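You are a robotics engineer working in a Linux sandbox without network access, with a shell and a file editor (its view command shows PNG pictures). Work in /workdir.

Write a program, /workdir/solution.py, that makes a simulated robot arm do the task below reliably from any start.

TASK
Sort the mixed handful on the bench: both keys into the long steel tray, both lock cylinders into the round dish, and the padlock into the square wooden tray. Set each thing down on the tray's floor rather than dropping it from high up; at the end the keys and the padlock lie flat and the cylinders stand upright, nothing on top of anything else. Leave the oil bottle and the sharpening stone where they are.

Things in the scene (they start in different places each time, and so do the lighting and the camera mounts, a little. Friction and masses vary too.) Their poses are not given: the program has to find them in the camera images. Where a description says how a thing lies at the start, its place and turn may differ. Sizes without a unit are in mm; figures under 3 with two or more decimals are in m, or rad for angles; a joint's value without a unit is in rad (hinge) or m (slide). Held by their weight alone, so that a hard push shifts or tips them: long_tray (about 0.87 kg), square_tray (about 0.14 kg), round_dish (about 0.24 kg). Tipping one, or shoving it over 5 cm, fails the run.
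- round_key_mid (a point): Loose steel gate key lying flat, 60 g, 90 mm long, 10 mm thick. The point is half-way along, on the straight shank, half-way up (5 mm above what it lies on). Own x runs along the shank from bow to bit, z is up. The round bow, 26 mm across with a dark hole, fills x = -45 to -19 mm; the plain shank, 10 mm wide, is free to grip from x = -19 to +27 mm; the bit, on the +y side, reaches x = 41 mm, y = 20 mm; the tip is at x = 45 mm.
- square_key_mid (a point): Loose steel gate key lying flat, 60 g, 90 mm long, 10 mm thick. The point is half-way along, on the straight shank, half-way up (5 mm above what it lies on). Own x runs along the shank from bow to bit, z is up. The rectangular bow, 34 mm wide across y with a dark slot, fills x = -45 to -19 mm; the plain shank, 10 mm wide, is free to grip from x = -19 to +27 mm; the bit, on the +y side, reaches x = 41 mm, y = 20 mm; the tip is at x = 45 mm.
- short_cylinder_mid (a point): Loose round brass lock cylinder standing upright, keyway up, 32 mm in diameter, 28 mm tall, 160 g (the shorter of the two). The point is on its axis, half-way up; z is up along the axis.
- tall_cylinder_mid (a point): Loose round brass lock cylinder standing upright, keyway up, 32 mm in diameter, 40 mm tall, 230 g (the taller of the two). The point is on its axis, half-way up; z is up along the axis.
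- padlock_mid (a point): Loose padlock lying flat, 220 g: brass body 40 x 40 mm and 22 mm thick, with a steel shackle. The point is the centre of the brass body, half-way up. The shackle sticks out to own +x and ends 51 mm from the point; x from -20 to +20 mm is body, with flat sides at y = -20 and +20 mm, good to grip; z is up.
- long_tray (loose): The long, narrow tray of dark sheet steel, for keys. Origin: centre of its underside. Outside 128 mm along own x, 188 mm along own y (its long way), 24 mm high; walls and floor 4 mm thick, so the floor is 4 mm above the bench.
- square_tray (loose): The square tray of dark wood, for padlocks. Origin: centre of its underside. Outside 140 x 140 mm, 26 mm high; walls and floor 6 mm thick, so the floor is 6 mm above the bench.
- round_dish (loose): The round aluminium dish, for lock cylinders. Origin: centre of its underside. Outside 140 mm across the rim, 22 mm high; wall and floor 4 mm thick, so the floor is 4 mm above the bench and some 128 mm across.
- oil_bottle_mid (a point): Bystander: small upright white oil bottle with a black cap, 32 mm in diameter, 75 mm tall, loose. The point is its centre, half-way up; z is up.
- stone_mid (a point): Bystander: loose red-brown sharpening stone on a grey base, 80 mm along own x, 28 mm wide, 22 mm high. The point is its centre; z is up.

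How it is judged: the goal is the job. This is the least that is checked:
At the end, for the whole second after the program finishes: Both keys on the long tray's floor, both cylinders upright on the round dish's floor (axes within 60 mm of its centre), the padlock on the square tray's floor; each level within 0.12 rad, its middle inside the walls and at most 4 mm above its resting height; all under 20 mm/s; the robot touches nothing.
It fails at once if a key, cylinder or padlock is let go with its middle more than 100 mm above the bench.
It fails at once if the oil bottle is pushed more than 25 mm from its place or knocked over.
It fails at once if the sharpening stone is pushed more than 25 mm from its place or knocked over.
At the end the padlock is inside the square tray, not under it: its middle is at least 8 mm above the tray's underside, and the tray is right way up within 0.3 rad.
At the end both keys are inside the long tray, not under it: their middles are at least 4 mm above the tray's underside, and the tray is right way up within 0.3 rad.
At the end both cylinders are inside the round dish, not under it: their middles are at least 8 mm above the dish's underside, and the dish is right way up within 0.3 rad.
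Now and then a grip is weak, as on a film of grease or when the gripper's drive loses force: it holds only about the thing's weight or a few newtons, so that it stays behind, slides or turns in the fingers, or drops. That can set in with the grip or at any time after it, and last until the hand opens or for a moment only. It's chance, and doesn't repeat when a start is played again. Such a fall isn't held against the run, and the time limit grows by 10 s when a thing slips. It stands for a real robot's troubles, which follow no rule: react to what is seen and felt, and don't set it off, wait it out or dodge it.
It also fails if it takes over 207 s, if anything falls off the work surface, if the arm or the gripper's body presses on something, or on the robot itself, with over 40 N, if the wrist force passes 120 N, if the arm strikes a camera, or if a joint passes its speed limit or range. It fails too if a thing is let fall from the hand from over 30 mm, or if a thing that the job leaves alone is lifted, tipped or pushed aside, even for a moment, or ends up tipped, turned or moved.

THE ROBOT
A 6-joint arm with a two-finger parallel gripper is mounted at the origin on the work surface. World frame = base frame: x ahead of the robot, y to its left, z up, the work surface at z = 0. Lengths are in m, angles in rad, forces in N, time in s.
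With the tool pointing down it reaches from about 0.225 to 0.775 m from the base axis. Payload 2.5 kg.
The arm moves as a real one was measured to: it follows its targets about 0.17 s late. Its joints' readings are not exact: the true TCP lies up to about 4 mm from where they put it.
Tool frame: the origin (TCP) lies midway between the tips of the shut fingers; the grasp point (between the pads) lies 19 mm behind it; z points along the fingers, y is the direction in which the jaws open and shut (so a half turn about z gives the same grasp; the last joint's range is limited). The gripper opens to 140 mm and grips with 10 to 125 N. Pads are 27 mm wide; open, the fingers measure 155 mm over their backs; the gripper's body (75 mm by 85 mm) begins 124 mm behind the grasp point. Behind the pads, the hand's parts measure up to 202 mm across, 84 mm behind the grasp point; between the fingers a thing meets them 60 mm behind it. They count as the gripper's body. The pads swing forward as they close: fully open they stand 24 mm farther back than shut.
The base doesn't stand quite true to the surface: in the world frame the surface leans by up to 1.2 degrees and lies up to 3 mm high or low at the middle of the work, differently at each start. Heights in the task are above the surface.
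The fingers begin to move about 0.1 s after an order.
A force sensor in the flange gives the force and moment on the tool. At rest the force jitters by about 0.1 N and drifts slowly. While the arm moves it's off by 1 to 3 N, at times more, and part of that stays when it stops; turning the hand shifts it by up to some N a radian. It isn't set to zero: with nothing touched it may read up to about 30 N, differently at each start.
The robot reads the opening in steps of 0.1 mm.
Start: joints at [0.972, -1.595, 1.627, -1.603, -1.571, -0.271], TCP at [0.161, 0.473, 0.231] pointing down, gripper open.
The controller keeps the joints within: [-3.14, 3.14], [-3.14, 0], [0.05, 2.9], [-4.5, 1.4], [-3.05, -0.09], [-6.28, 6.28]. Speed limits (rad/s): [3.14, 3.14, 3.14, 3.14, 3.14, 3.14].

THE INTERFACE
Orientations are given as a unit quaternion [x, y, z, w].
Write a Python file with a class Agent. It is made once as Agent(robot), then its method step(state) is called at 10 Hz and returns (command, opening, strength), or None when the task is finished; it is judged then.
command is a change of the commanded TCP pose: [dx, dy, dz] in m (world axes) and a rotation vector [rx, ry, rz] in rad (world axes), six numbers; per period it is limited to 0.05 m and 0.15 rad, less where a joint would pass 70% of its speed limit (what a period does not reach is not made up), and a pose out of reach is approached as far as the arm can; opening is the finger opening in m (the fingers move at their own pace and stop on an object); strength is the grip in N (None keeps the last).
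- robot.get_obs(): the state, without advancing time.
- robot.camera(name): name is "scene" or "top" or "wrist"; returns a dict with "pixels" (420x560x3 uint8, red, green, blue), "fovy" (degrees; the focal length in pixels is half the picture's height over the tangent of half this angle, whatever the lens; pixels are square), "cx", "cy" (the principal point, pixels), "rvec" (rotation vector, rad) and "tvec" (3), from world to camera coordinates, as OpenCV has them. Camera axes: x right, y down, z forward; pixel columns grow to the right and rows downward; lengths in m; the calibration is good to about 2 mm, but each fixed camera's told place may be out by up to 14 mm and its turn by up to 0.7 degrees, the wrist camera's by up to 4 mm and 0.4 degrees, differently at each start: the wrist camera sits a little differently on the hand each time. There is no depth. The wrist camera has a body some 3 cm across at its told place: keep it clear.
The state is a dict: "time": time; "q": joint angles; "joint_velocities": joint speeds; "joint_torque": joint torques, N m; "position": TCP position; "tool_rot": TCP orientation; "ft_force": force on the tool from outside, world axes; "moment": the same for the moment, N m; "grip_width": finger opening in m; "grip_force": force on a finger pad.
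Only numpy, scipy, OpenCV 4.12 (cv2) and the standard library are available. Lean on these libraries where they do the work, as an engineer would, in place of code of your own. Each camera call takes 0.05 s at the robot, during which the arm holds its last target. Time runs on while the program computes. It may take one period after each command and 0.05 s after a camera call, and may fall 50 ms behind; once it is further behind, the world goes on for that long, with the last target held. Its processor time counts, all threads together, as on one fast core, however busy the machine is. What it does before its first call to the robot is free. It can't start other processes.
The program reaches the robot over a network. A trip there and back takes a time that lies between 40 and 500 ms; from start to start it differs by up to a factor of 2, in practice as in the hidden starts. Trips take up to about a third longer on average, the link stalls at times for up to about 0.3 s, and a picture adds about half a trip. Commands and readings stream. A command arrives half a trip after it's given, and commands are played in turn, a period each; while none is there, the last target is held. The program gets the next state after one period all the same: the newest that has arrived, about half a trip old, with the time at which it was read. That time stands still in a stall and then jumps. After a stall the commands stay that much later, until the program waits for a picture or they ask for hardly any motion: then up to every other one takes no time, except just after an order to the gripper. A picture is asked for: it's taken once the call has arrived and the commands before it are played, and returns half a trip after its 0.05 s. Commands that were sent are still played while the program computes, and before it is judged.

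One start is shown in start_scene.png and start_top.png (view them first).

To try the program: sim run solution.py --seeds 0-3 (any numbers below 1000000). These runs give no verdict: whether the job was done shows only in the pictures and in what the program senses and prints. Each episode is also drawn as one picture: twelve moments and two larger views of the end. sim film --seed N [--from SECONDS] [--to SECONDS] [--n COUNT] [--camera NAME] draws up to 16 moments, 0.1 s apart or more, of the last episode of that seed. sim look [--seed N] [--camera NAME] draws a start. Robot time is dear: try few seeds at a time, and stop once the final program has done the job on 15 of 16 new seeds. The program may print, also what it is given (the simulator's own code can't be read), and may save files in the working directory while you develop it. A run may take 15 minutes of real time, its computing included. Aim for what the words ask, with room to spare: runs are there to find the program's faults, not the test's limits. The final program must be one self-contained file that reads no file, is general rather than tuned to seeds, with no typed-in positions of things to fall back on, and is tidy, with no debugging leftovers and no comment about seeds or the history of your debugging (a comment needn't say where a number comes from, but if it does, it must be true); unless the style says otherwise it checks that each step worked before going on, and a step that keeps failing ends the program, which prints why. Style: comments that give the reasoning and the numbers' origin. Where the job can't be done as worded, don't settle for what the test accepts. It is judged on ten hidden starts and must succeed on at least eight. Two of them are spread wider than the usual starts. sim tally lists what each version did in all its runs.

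View /workdir/start_scene.png

View /workdir/start_top.png

```bash
cd /workdir; ls -la; sim --help; sim run --help; sim look --help; sim film --help; nproc; python3 -c "import sys,scipy,numpy;print(sys.version,scipy.__version__,numpy.__version__)"
```

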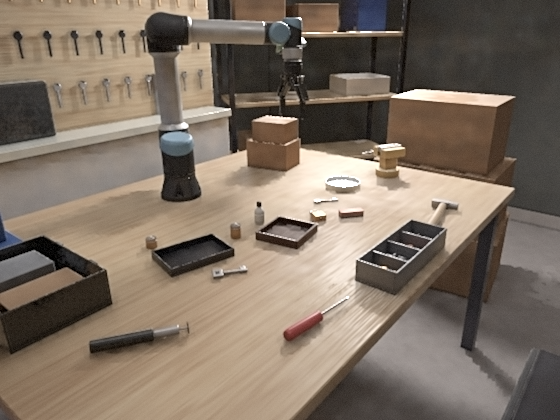

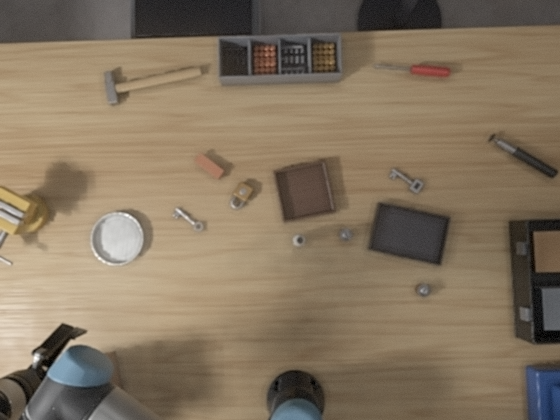

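```text
total 636
drwxr-xr-x  3 agent agent   4096 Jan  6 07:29 .
drwxr-xr-x 23 root  root    4096 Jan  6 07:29 ..
drwxr-xr-x  2 agent agent   4096 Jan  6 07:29 pics
-rw-r--r--  1 agent agent 336053 Jan  1  1970 start_scene.png
-rw-r--r--  1 agent agent 296637 Jan  1  1970 start_top.png
usage: sim [-h] {run,look,film,tally} ...

positional arguments:
  {run,look,film,tally}

options:
  -h, --help            show this help message and exit
usage: sim run [-h] [--seeds SEEDS] [--film] program

positional arguments:
  program

options:
  -h, --help     show this help message and exit
  --seeds SEEDS
  --film
usage: sim look [-h] [--seed SEED] [--camera CAMERA]

options:
  -h, --help       show this help message and exit
  --seed SEED
  --camera CAMERA
usage: sim film [-h] [--seed SEED] [--from START] [--to STOP] [--n N]
                [--camera CAMERA]

options:
  -h, --help       show this help message and exit
  --seed SEED
  --from START
  --to STOP
  --n N
  --camera CAMERA
4
3.13.15 (main, Aug  5 2026, 12:25:43) [GCC 15.3.0] 1.16.1 2.3.5
```

```bash
cd /workdir; for s in 0 1 2 3 4 5 6 7; do sim look --seed $s --camera top; done; sim look --seed 0 --camera wrist; sim look --seed 0; ls -la pics; sim tally
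```

```text
picture: /workdir/pics/look_1.png
picture: /workdir/pics/look_2.png
picture: /workdir/pics/look_3.png
picture: /workdir/pics/look_4.png
picture: /workdir/pics/look_5.png
picture: /workdir/pics/look_6.png
picture: /workdir/pics/look_7.png
picture: /workdir/pics/look_8.png
picture: /workdir/pics/look_9.png
picture: /workdir/pics/look_10.png
total 2992
drwxr-xr-x 2 agent agent   4096 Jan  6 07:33 .
drwxr-xr-x 3 agent agent   4096 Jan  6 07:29 ..
-rw-r--r-- 1 agent agent 299833 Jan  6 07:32 look_1.png
-rw-r--r-- 1 agent agent 324639 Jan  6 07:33 look_10.png
-rw-r--r-- 1 agent agent 298409 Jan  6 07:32 look_2.png
-rw-r--r-- 1 agent agent 307282 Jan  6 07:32 look_3.png
-rw-r--r-- 1 agent agent 301889 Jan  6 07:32 look_4.png
-rw-r--r-- 1 agent agent 302278 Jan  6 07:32 look_5.png
-rw-r--r-- 1 agent agent 307587 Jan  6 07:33 look_6.png
-rw-r--r-- 1 agent agent 300131 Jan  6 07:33 look_7.png
-rw-r--r-- 1 agent agent 304307 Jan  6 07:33 look_8.png
-rw-r--r-- 1 agent agent 285607 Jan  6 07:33 look_9.png
no runs yet
```

```bash
cd /workdir; python3 -c "
import cv2,numpy as np
I=[cv2.imread(f'pics/look_{i}.png') for i in range(1,11)]
print([i.shape for i in I])
cv2.imwrite('m1.png',np.vstack([np.hstack(I[0:3]),np.hstack(I[3:6]),np.hstack(I[6:9])]))
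"
```

View /workdir/m1.png

```text
[(420, 560, 3), (420, 560, 3), (420, 560, 3), (420, 560, 3), (420, 560, 3), (420, 560, 3), (420, 560, 3), (420, 560, 3), (420, 560, 3), (420, 560, 3)]
```

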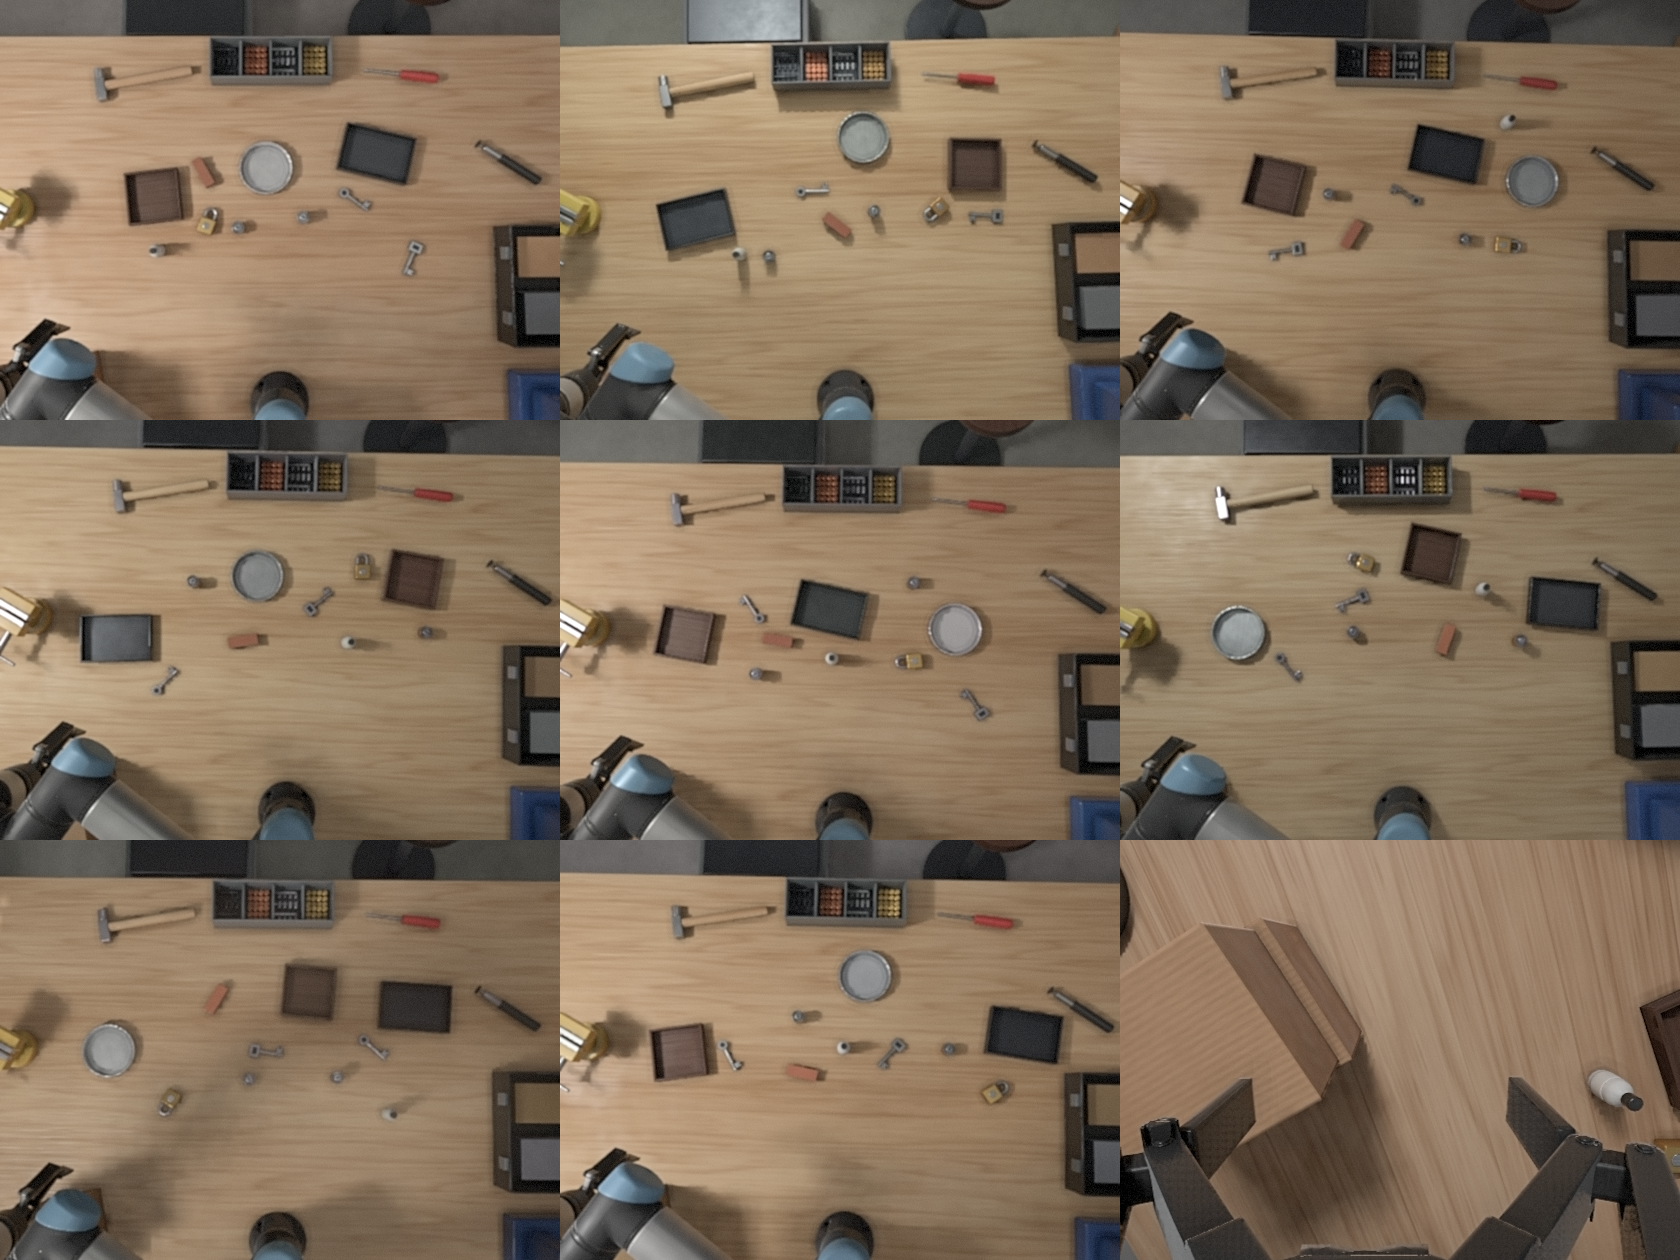

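```bash
cd /workdir; mkdir -p dev data; cat > dev/explore.py <<'E'
import numpy as np, pickle, time, os
from scipy.spatial.transform import Rotation as R
class Agent:
    def __init__(s, robot):
        s.r=robot; s.g=s.run(); s.log=[]; s.pics=[]; s.op=0.14
    def step(s, st):
        s.st=st; s.log.append(st)
        try: return next(s.g)
        except StopIteration:
            pickle.dump((s.log,s.pics),open(f'/workdir/data/ex_{int(time.time()*10)}.pkl','wb')); return None
    def pic(s,n):
        c=s.r.camera(n); s.pics.append((n,c,s.r.get_obs())); return c
    def move(s,p,yaw,v=0.03):
        Rt=R.from_euler('z',yaw)*R.from_euler('x',np.pi)
        d=np.array(p)-s.p; rv=(Rt*s.R.inv()).as_rotvec()
        n=int(max(np.linalg.norm(d)/v,np.linalg.norm(rv)/0.1)*1.5)+2
        u=np.linspace(0,1,n+1); u=np.diff(3*u**2-2*u**3)
        for a in u: yield (np.r_[d*a,rv*a],s.op,None)
        s.p=np.array(p,float); s.R=Rt
        for i in range(8): yield (np.zeros(6),s.op,None)
        print(round(s.st['time'],2),p,np.round(s.st['position'],4),np.round(s.st['q'],2),np.round(s.st['ft_force'],2))
    def run(s):
        st=s.st; print(st)
        s.p=np.array(st['position']); s.R=R.from_quat(st['tool_rot']); print(s.R.as_matrix())
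        for n in ['top','scene','wrist']:
            c=s.pic(n); print(n,{k:v for k,v in c.items() if k!='pixels'}, s.r.get_obs()['time'])
        yaw0=np.arctan2(*s.R.as_matrix()[1::-1,0]); print(yaw0)
        s.yaw=yaw0
        yaw=round(yaw0/(np.pi/2))*np.pi/2
        yield from s.move([0.3,0.45,0.25],yaw0)
        for y in [0.35,0.17,0,-0.17,-0.35]:
            yield from s.move([0.5,y,0.2],yaw); s.pic('wrist')
        s.op=0.07
        for y in [-0.3,-0.1,0.1,0.3]:
            yield from s.move([0.5,y,0.11],yaw); s.pic('wrist')
        s.pic('top');s.pic('scene')
        for o in [0.14,0.05,0.02,0.0]:
            s.op=o
            for i in range(15): yield (np.zeros(6),s.op,None)
            s.pic('wrist')
E
sim run dev/explore.py --seeds 0; ls data pics
```

```text
seed 0: ran (34.56 s)
  peaks (forces smoothed over 0.04 s; joint_speed as a share of its limit): {'wrist_N': 1.24, 'joint_speed': 0.24}
  printed:
    {'time': 0.0, 'q': array([ 0.9717  , -1.5945  ,  1.6272  , -1.6035  , -1.5708  , -0.271308]), 'joint_velocities': array([ 0.00027375, -0.00022218, -0.00062028, -0.00072704, -0.00038808,
           -0.0003674 ]), 'joint_torque': array([ 1.89824201e-02, -2.30348284e+01, -2.36770367e+01, -2.66392596e+00,
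           -2.96041858e-02,  1.59253238e-02]), 'position': array([0.16097712, 0.47338655, 0.23119886]), 'tool_rot': array([8.13003660e-01, 5.82258576e-01, 2.35523598e-06, 1.09502573e-06]), 'ft_force': array([ 3.23529288,  5.62669748, -9.38698347]), 'moment': array([ 0.14139165, -0.18490117, -0.06080935]), 'grip_force': 0.0, 'grip_width': 0.14003000000000002}
    [[ 3.21949901e-01  9.46756706e-01  5.10480718e-06]
     [ 9.46756706e-01 -3.21949901e-01  9.62192848e-07]
     [ 2.55445470e-06  4.52323254e-06 -1.00000000e+00]]
    top {'fovy': 48.799391259740695, 'cx': 273.3573166067996, 'cy': 212.45224184297564, 'rvec': array([ 2.16808136, -2.19726483,  0.06335723]), 'tvec': array([0.02159305, 0.49475992, 1.20685149])} 0.2667
    scene {'fovy': 49.81134051951183, 'cx': 285.9722396738979, 'cy': 206.0536561623965, 'rvec': array([ 1.87100017,  0.65403456, -0.4282386 ]), 'tvec': array([-0.39439602, -0.04408592,  1.69746292])} 0.7583
    wrist {'fovy': 57.759075095268734, 'cx': 275.1343583461574, 'cy': 202.3025854202955, 'rvec': array([-2.86999973,  0.47393747,  0.05462023]), 'tvec': array([-0.00974997,  0.45554645,  0.57700073])} 1.175
    1.2430079999990298
    2.88 [0.3, 0.45, 0.25] [0.2999 0.45   0.25  ] [ 0.73 -1.5   1.48 -1.55 -1.57 -0.51] [ 2.68  5.63 -9.88]
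    5.02 [0.5, 0.35, 0.2] [0.5  0.35 0.2 ] [ 0.39 -1.32  1.4  -1.65 -1.57 -1.18] [ 0.43  5.92 -9.72]
    7.31 [0.5, 0.17, 0.2] [0.5    0.1701 0.2   ] [ 0.07 -1.52  1.63 -1.68 -1.57 -1.5 ] [ 1.48  6.5  -9.92]
    9.61 [0.5, 0, 0.2] [0.5 0.  0.2] [-0.27 -1.59  1.7  -1.68 -1.57 -1.84] [ 1.56  6.08 -9.83]
    11.85 [0.5, -0.17, 0.2] [ 0.5    -0.1699  0.2   ] [-0.58 -1.52  1.63 -1.68 -1.57 -2.15] [ 1.32  6.21 -9.47]
    14.16 [0.5, -0.35, 0.2] [ 0.5    -0.3499  0.2   ] [-0.83 -1.32  1.4  -1.65 -1.57 -2.4 ] [ 0.87  6.72 -9.32]
    16.16 [0.5, -0.3, 0.11] [ 0.5    -0.3     0.1101] [-0.77 -1.34  1.66 -1.89 -1.57 -2.34] [ 1.06  6.48 -9.45]
    18.7 [0.5, -0.1, 0.11] [ 0.5  -0.1   0.11] [-0.46 -1.52  1.86 -1.92 -1.57 -2.03] [ 1.61  5.08 -9.34]
    21.17 [0.5, 0.1, 0.11] [0.5  0.1  0.11] [-0.07 -1.52  1.86 -1.92 -1.57 -1.64] [ 0.81  5.56 -9.58]
    23.65 [0.5, 0.3, 0.11] [0.5    0.2998 0.11  ] [ 0.31 -1.34  1.66 -1.89 -1.57 -1.26] [ 1.07  4.66 -9.62]
seed 0 drawn, picture: /workdir/pics/film_1_0.png
1 run
data:
ex_17992208763.pkl

pics:
film_1_0.png
look_1.png
look_10.png
look_2.png
look_3.png
look_4.png
look_5.png
look_6.png
look_7.png
look_8.png
look_9.png
```

```bash
cd /workdir; python3 -c "
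import cv2,numpy as np,pickle,glob
from scipy.spatial.transform import Rotation as R
np.set_printoptions(precision=4,suppress=True)
log,pics=pickle.load(open(glob.glob('data/ex*')[0],'rb'))
W=[]
for n,c,st in pics:
    Rc=R.from_rotvec(c['rvec']).as_matrix(); C=-Rc.T@c['tvec']
    Rt=R.from_quat(st['tool_rot']).as_matrix()
    print(n,C,st['grip_width'],Rt.T@(C-st['position']), (Rt.T@Rc.T).ravel() if n=='wrist' else '')
    if n=='wrist': W.append(c['pixels'][:,:,::-1])
cv2.imwrite('m1.png',np.vstack([np.hstack(W[1:4]),np.hstack(W[4:7]),np.hstack(W[7:10])]))
cv2.imwrite('m2.png',np.vstack([np.hstack(W[10:12]),np.hstack(W[12:14])]))
for s in log[:45]: print(round(s['time'],3),s['position'],s['ft_force'])
for s in log[-60:]: print(round(s['time'],3),s['grip_width'],s['grip_force'],s['ft_force'])
"
```

View /workdir/m1.png

View /workdir/m2.png

View /workdir/pics/film_1_0.png

```text
top [0.4127 0.0042 1.2375] 0.14003000000000002 [-0.3631  0.3894 -1.0063] 
scene [ 1.2885 -1.0078  0.6024] 0.14003000000000002 [-1.0393  1.5444 -0.3712] 
wrist [0.1944 0.5438 0.455 ] 0.14003000000000002 [ 0.0775  0.009  -0.2238] [ 0.0006 -0.9725 -0.2331  1.      0.0004  0.0011 -0.0009 -0.2331  0.9725]
wrist [0.509  0.4275 0.4238] 0.14003000000000002 [ 0.0775  0.009  -0.2238] [ 0.0006 -0.9725 -0.233   1.      0.0003  0.0011 -0.0009 -0.233   0.9725]
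wrist [0.509  0.2475 0.4238] 0.14003000000000002 [ 0.0775  0.009  -0.2238] [ 0.0006 -0.9725 -0.233   1.      0.0004  0.0011 -0.0009 -0.233   0.9725]
wrist [0.509  0.0775 0.4238] 0.14003000000000002 [ 0.0775  0.009  -0.2238] [ 0.0006 -0.9725 -0.233   1.      0.0004  0.0011 -0.0009 -0.233   0.9725]
wrist [ 0.509  -0.0925  0.4238] 0.14003000000000002 [ 0.0775  0.009  -0.2238] [ 0.0006 -0.9725 -0.2331  1.      0.0004  0.0011 -0.0009 -0.2331  0.9725]
wrist [ 0.509  -0.2725  0.4238] 0.14003000000000002 [ 0.0775  0.009  -0.2238] [ 0.0006 -0.9725 -0.2331  1.      0.0004  0.0011 -0.0009 -0.2331  0.9725]
wrist [ 0.509  -0.2225  0.3338] 0.06996000000000001 [ 0.0775  0.009  -0.2238] [ 0.0006 -0.9725 -0.2331  1.      0.0004  0.0011 -0.0009 -0.2331  0.9725]
wrist [ 0.509  -0.0225  0.3338] 0.06996000000000001 [ 0.0775  0.009  -0.2238] [ 0.0006 -0.9725 -0.2331  1.      0.0004  0.0011 -0.0009 -0.2331  0.9725]
wrist [0.509  0.1775 0.3338] 0.06996000000000001 [ 0.0775  0.009  -0.2238] [ 0.0006 -0.9725 -0.233   1.      0.0004  0.0011 -0.0009 -0.233   0.9725]
wrist [0.509  0.3775 0.3338] 0.06996000000000001 [ 0.0775  0.009  -0.2238] [ 0.0006 -0.9725 -0.233   1.      0.0004  0.0011 -0.0009 -0.233   0.9725]
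top [0.4127 0.0042 1.2375] 0.06996000000000001 [-0.2958 -0.0873 -1.1275] 
scene [ 1.2885 -1.0078  0.6024] 0.06996000000000001 [-1.3078  0.7885 -0.4924] 
wrist [0.509  0.3775 0.3338] 0.14003000000000002 [ 0.0775  0.009  -0.2238] [ 0.0006 -0.9725 -0.233   1.      0.0004  0.001  -0.0009 -0.233   0.9725]
wrist [0.509  0.3775 0.3338] 0.050050000000000004 [ 0.0775  0.009  -0.2238] [ 0.0006 -0.9725 -0.233   1.      0.0004  0.001  -0.0009 -0.233   0.9725]
wrist [0.509  0.3775 0.3338] 0.02002 [ 0.0775  0.009  -0.2238] [ 0.0006 -0.9725 -0.233   1.      0.0004  0.001  -0.0009 -0.233   0.9725]
wrist [0.509  0.3775 0.3338] 0.0 [ 0.0775  0.009  -0.2238] [ 0.0006 -0.9725 -0.233   1.      0.0004  0.001  -0.0009 -0.233   0.9725]
0.0 [0.161  0.4734 0.2312] [ 3.2353  5.6267 -9.387 ]
1.317 [0.161  0.4734 0.2312] [ 3.2682  5.5169 -9.6011]
1.425 [0.161  0.4734 0.2312] [ 3.2832  5.9306 -9.414 ]
1.5 [0.161  0.4734 0.2312] [ 3.0259  5.5534 -9.4489]
1.583 [0.1615 0.4733 0.2313] [ 3.047   6.1028 -9.2901]
1.708 [0.167  0.4724 0.2321] [ 2.1053  6.1111 -9.7883]
1.783 [0.1747 0.4712 0.2331] [ 0.3782  6.4105 -9.9781]
1.925 [0.1977 0.4675 0.2362] [  3.5605   6.3923 -10.1133]
1.983 [0.2095 0.4656 0.2378] [ 2.6104  5.6042 -9.9689]
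2.083 [0.2311 0.4621 0.2408] [ 2.1786  5.6134 -9.6087]
2.225 [0.2612 0.457  0.2448] [ 2.5284  5.5618 -9.1769]
2.325 [0.2762 0.4543 0.2467] [ 2.9621  5.9367 -9.6863]
2.383 [0.2832 0.453  0.2477] [  2.4655   5.6531 -10.4965]
2.508 [0.2944 0.451  0.2493] [  2.8766   5.1442 -10.3712]
2.617 [0.2984 0.4503 0.2497] [ 3.3353  5.9052 -9.7738]
2.7 [0.2994 0.4501 0.2499] [  3.0128   6.1339 -10.0798]
2.825 [0.2999 0.45   0.25  ] [ 2.7543  5.7422 -9.9647]
2.883 [0.2999 0.45   0.25  ] [ 2.6832  5.6255 -9.8822]
3.017 [0.3  0.45 0.25] [ 2.6247  5.4431 -9.5754]
3.083 [0.3  0.45 0.25] [  2.8954   5.5802 -10.0846]
3.2 [0.3  0.45 0.25] [ 2.7456  5.6189 -9.7922]
3.308 [0.3001 0.45   0.25  ] [  2.7212   5.8013 -10.2536]
3.392 [0.3012 0.4494 0.2497] [ 1.9367  5.97   -9.3249]
3.458 [0.3039 0.4481 0.2491] [ 1.5326  6.885  -8.7352]
3.575 [0.3135 0.4434 0.2467] [ 1.7904  6.0888 -9.7698]
3.708 [0.3321 0.4343 0.2421] [ 1.8492  5.4228 -9.5448]
3.758 [0.3408 0.43   0.2399] [ 2.2953  6.0182 -8.7412]
3.908 [0.371  0.4151 0.2324] [  2.6158   6.5999 -10.3064]
4.025 [0.3969 0.4023 0.2259] [ 1.4503  7.1885 -9.4747]
4.075 [0.4081 0.3966 0.2231] [ 2.2088  5.4953 -8.7818]
4.217 [0.439  0.3811 0.2154] [ 2.6509  5.0924 -8.6822]
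4.308 [0.4572 0.3719 0.2108] [  1.7868   5.7624 -10.7492]
4.392 [0.4715 0.3646 0.2072] [ 0.9829  6.3958 -9.9461]
4.517 [0.4879 0.3562 0.203 ] [  1.552    5.526  -10.0453]
4.625 [0.4957 0.3521 0.201 ] [ 1.2642  5.2425 -9.7724]
4.7 [0.4982 0.3509 0.2003] [ 0.7885  6.0524 -9.3361]
4.808 [0.4995 0.3502 0.2001] [ 0.5207  5.6572 -9.7348]
4.9 [0.4998 0.3501 0.2   ] [ 0.8544  6.134  -9.9161]
5.017 [0.5  0.35 0.2 ] [ 0.428   5.9249 -9.7231]
5.608 [0.5  0.35 0.2 ] [ 0.7304  6.094  -9.5645]
5.717 [0.5  0.35 0.2 ] [  0.5325   6.3514 -10.2021]
5.817 [0.5  0.35 0.2 ] [ 0.9414  6.2353 -9.7539]
5.883 [0.5  0.35 0.2 ] [ 0.6069  6.0209 -9.6582]
6.017 [0.4999 0.347  0.1999] [ 0.686   7.7509 -9.8047]
6.125 [0.5    0.3375 0.1999] [ 1.1246  7.4107 -9.8282]
25.167 0.06996000000000001 0.0 [ 1.1653  5.122  -9.972 ]
25.25 0.06996000000000001 0.0 [ 1.325   4.8178 -9.8023]
25.367 0.06996000000000001 0.0 [ 1.007   5.0547 -9.7438]
25.458 0.07238 0.0 [ 0.5669  5.0478 -9.8811]
25.567 0.09856000000000001 0.0 [ 1.2231  4.7223 -9.9536]
25.683 0.12782000000000002 0.0 [ 1.0263  5.2234 -9.6651]
25.783 0.13992000000000002 0.0 [ 1.474   5.3342 -9.5328]
25.783 0.13992000000000002 0.0 [ 1.474   5.3342 -9.5328]
25.983 0.14003000000000002 0.0 [ 1.1613  5.2044 -9.3913]
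26.075 0.14003000000000002 0.0 [ 1.3913  4.93   -9.7367]
26.158 0.14003000000000002 0.0 [ 1.0515  4.834  -9.9092]
26.25 0.14003000000000002 0.0 [ 1.4553  5.1882 -9.5476]
26.342 0.14003000000000002 0.0 [ 1.1658  4.8041 -9.811 ]
26.433 0.14003000000000002 0.0 [ 1.1992  5.1449 -9.7231]
26.583 0.14003000000000002 0.0 [ 0.7494  5.1718 -9.702 ]
27.35 0.14003000000000002 0.0 [ 1.3134  4.5762 -9.7899]
27.442 0.14003000000000002 0.0 [ 0.7701  5.2822 -9.5836]
27.533 0.14003000000000002 0.0 [ 1.1819  5.061  -9.4593]
27.65 0.13013 0.0 [  1.3006   4.844  -10.0607]
27.733 0.10934 0.0 [ 1.1336  5.1505 -9.9106]
27.842 0.08228 0.0 [ 1.0866  4.8463 -9.993 ]
27.917 0.06347 0.0 [ 1.0896  4.8765 -9.5657]
28.008 0.050050000000000004 0.0 [ 1.      4.3859 -9.6676]
28.15 0.050050000000000004 0.0 [  1.316    4.7461 -10.1237]
28.233 0.050050000000000004 0.0 [ 1.2053  4.8207 -9.8193]
28.342 0.050050000000000004 0.0 [ 0.9907  5.1839 -9.4006]
28.417 0.050050000000000004 0.0 [ 0.6943  5.2924 -9.2617]
28.417 0.050050000000000004 0.0 [ 0.6943  5.2924 -9.2617]
28.417 0.050050000000000004 0.0 [ 0.6943  5.2924 -9.2617]
28.725 0.050050000000000004 0.0 [ 0.9263  4.953  -9.4968]
29.275 0.050050000000000004 0.0 [ 1.1889  4.7703 -9.6727]
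29.325 0.050050000000000004 0.0 [ 1.2672  4.6805 -9.3085]
29.492 0.050050000000000004 0.0 [ 1.0904  5.2759 -9.4644]
29.592 0.04213 0.0 [ 0.8973  5.0263 -9.6109]
29.675 0.022000000000000002 0.0 [ 0.9845  4.9266 -9.7202]
29.75 0.02002 0.0 [ 1.4407  5.212  -9.7349]
29.875 0.02002 0.0 [ 1.0943  5.4121 -9.655 ]
29.975 0.02002 0.0 [ 1.0703  5.3848 -9.5219]
30.1 0.02002 0.0 [ 1.271   4.9468 -9.4934]
30.15 0.02002 0.0 [ 0.9444  4.6884 -9.5621]
30.15 0.02002 0.0 [ 0.9444  4.6884 -9.5621]
30.4 0.02002 0.0 [ 1.1834  5.0639 -9.5117]
30.5 0.02002 0.0 [ 1.3075  4.9849 -9.6991]
30.6 0.02002 0.0 [ 1.339   4.651  -9.3264]
30.692 0.02002 0.0 [ 1.2375  4.5873 -9.6738]
31.275 0.02002 0.0 [ 1.3127  5.0445 -9.9046]
31.375 0.02002 0.0 [ 1.3048  4.8973 -9.8524]
31.467 0.02002 0.0 [ 0.9116  5.239  -9.5284]
31.575 0.00803 0.0 [ 0.8695  4.5821 -9.5498]
31.675 0.0 0.0 [ 1.0388  4.9884 -9.6002]
31.775 0.0 0.0 [ 1.2366  4.7212 -9.2584]
31.817 0.0 0.0 [ 1.4313  4.9943 -9.3679]
31.817 0.0 0.0 [ 1.4313  4.9943 -9.3679]
32.025 0.0 0.0 [ 1.1024  5.0163 -9.6512]
32.167 0.0 0.0 [ 1.2715  5.2011 -9.5242]
32.242 0.0 0.0 [ 1.2881  5.0942 -9.7632]
32.35 0.0 0.0 [ 0.7567  5.2197 -9.8127]
32.45 0.0 0.0 [ 1.4249  4.8375 -9.9464]
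32.567 0.0 0.0 [ 1.0428  5.1899 -9.3586]
32.667 0.0 0.0 [ 1.5268  5.0763 -9.6527]
```

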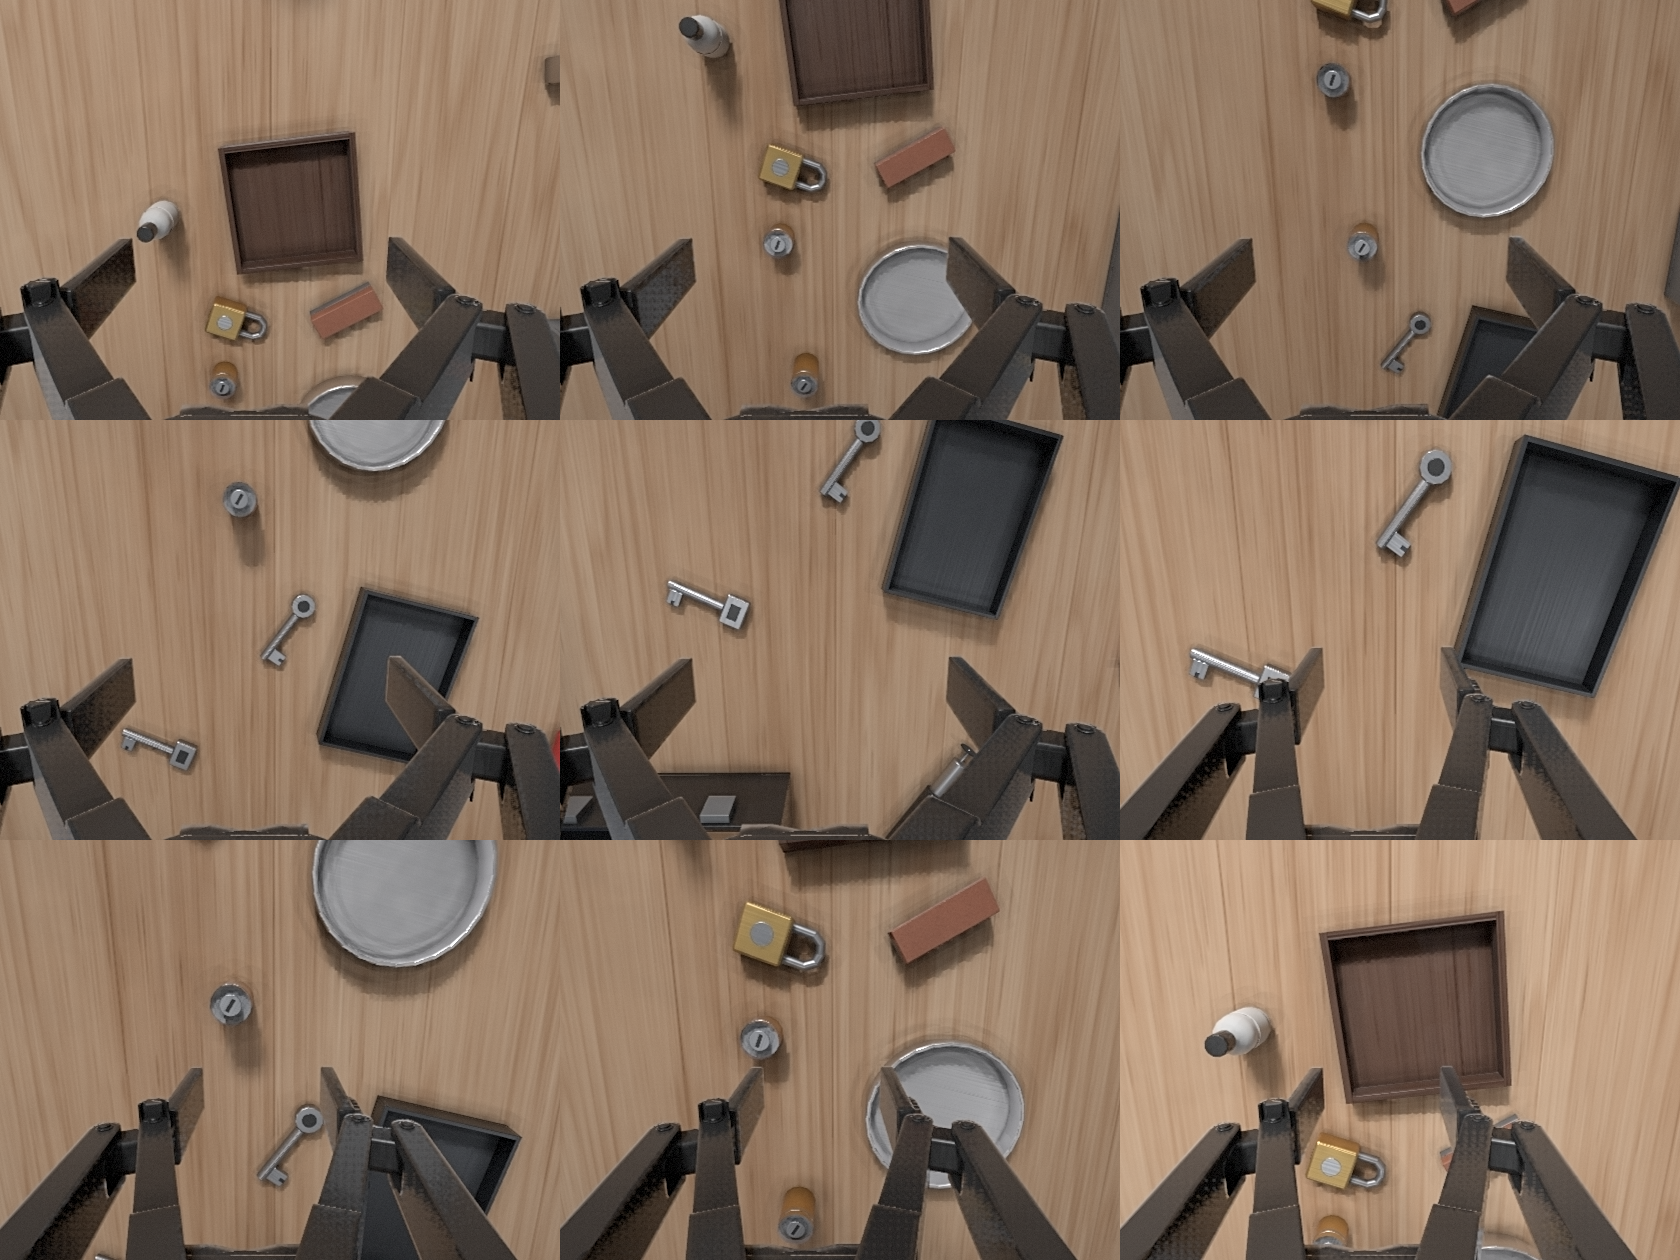

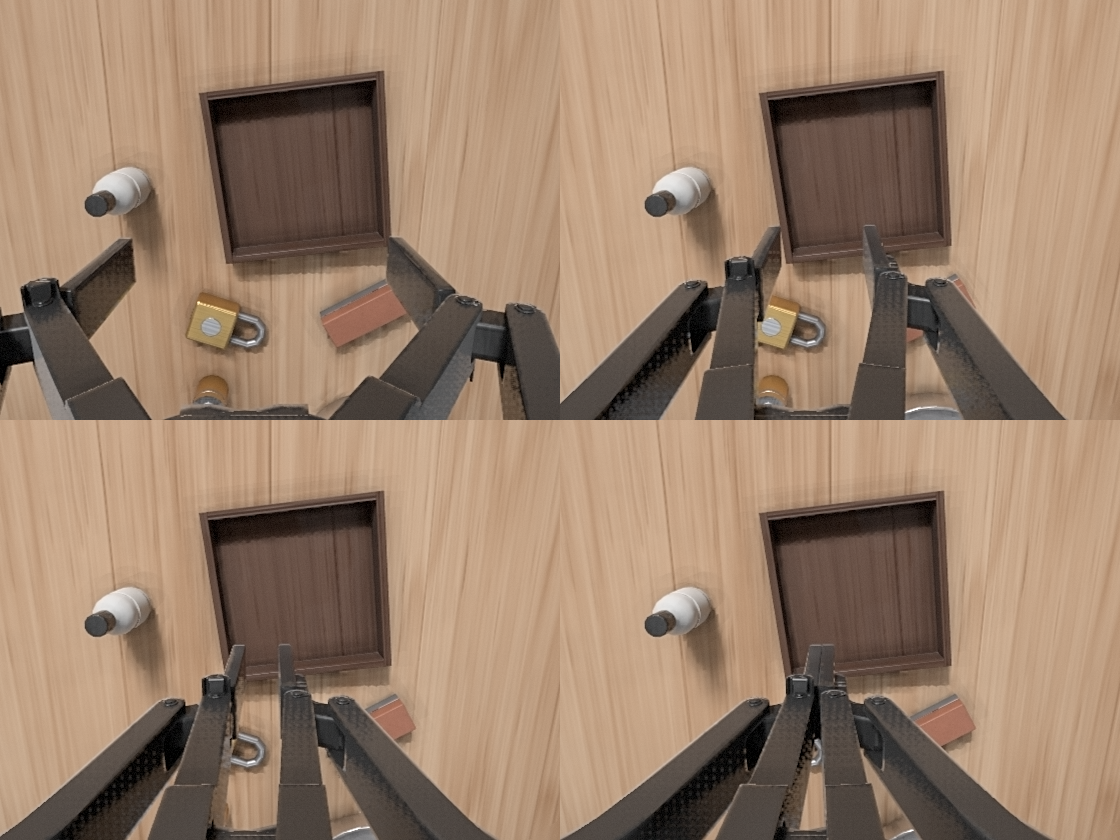

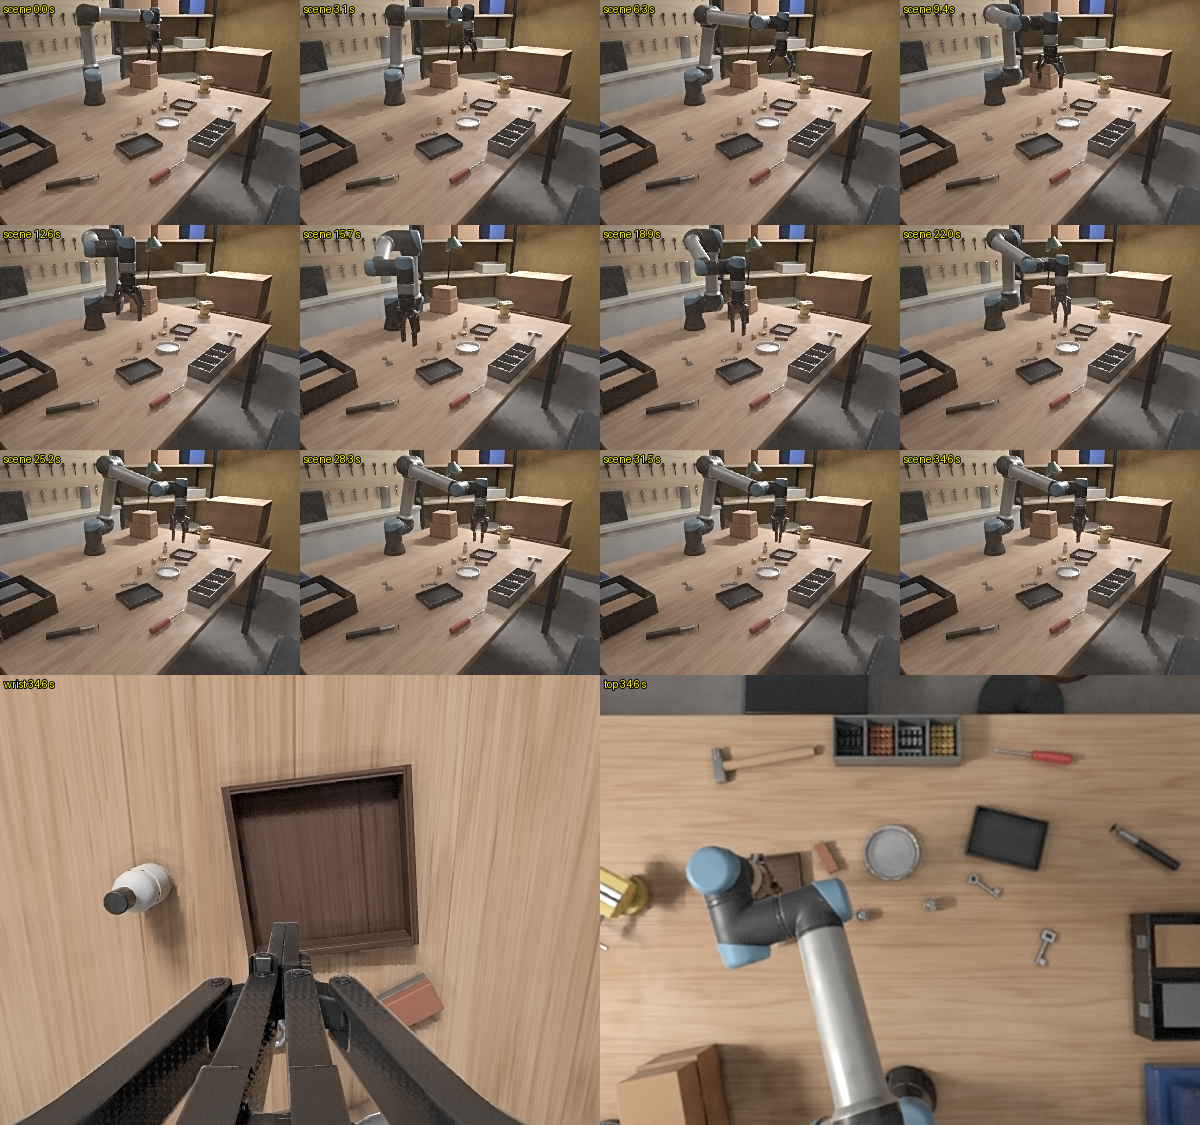

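```bash
cd /workdir; cat > dev/explore2.py <<'E'
import numpy as np, pickle, time, os
from scipy.spatial.transform import Rotation as R
class Agent:
    def __init__(s, robot):
        s.r=robot; s.g=s.run(); s.log=[]; s.pics=[]; s.op=0.14; s.touch=[]
    def step(s, st):
        s.st=st; s.log.append(st)
        try: return next(s.g)
        except StopIteration:
            f=f'/workdir/data/sv_{int(time.time()*10)}.pkl'; print(f)
            pickle.dump((s.log,s.pics,s.touch),open(f,'wb')); return None
    def pic(s,n):
        c=s.r.camera(n); s.pics.append((n,c,s.r.get_obs())); return c
    def move(s,p,yaw,v=0.04,w=4):
        Rt=R.from_euler('z',yaw)*R.from_euler('x',np.pi)
        d=np.array(p)-s.p; rv=(Rt*s.R.inv()).as_rotvec()
        n=int(max(np.linalg.norm(d)/v,np.linalg.norm(rv)/0.14)*1.5)+2
        u=np.linspace(0,1,n+1); u=np.diff(3*u**2-2*u**3)
        for a in u: yield (np.r_[d*a,rv*a],s.op,None)
        s.p=np.array(p,float); s.R=Rt
        for i in range(w): yield (np.zeros(6),s.op,None)
    def probe(s):
        f0=np.mean([l['ft_force'][2] for l in s.log[-3:]])
        out=[]
        for i in range(60):
            f=s.st['ft_force'][2]-f0
            out.append((s.st['time'],s.p[2]*1e3,s.st['position'][2]*1e3,f))
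            if f>3: break
            s.p[2]-=0.0006; yield (np.r_[0,0,-0.0006,0,0,0],s.op,None)
        for i in range(7):
            yield (np.zeros(6),s.op,None); out.append((s.st['time'],s.p[2]*1e3,s.st['position'][2]*1e3,s.st['ft_force'][2]-f0))
        print(np.round(out[-11:],2), s.st['grip_width']); s.touch.append((s.p.copy(),out))
    def run(s):
        st=s.st
        s.p=np.array(st['position']); s.R=R.from_quat(st['tool_rot'])
        s.pic('top'); yaw=np.pi/2
        for y in [0.32,0.12,-0.08,-0.28,-0.48]:
            yield from s.move([0.5,y,0.38],yaw); s.pic('wrist')
        yield from s.move([0.5,-0.0775,0.12],yaw,w=6); s.pic('wrist')
        yield from s.move([0.4225,0,0.12],0,w=6); s.pic('wrist')
        yield from s.move([0.5,0.0775,0.12],-yaw,w=6); s.pic('wrist')
        s.op=0.03
        yield from s.move([0.27,0,0.12],0,w=0)
        yield from s.move([0.27,0,0.012],0,w=8); s.pic('wrist'); s.pic('scene')
        yield from s.probe()
        yield from s.move([0.27,0,0.05],0)
E
sim run dev/explore2.py --seeds 1-2
```

```text
seed 1: stopped at 26.97 s: the force at the wrist passed 120 N (26.97 s)
  peaks (forces smoothed over 0.04 s; joint_speed as a share of its limit): {'wrist_N': 121.63, 'joint_speed': 0.51}
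seed 2: stopped at 26.07 s: the force at the wrist passed 120 N (26.07 s)
  peaks (forces smoothed over 0.04 s; joint_speed as a share of its limit): {'wrist_N': 121.85, 'joint_speed': 0.51}
seed 1 drawn, picture: /workdir/pics/film_3_1.png
seed 2 drawn, picture: /workdir/pics/film_3_2.png
2 run
```

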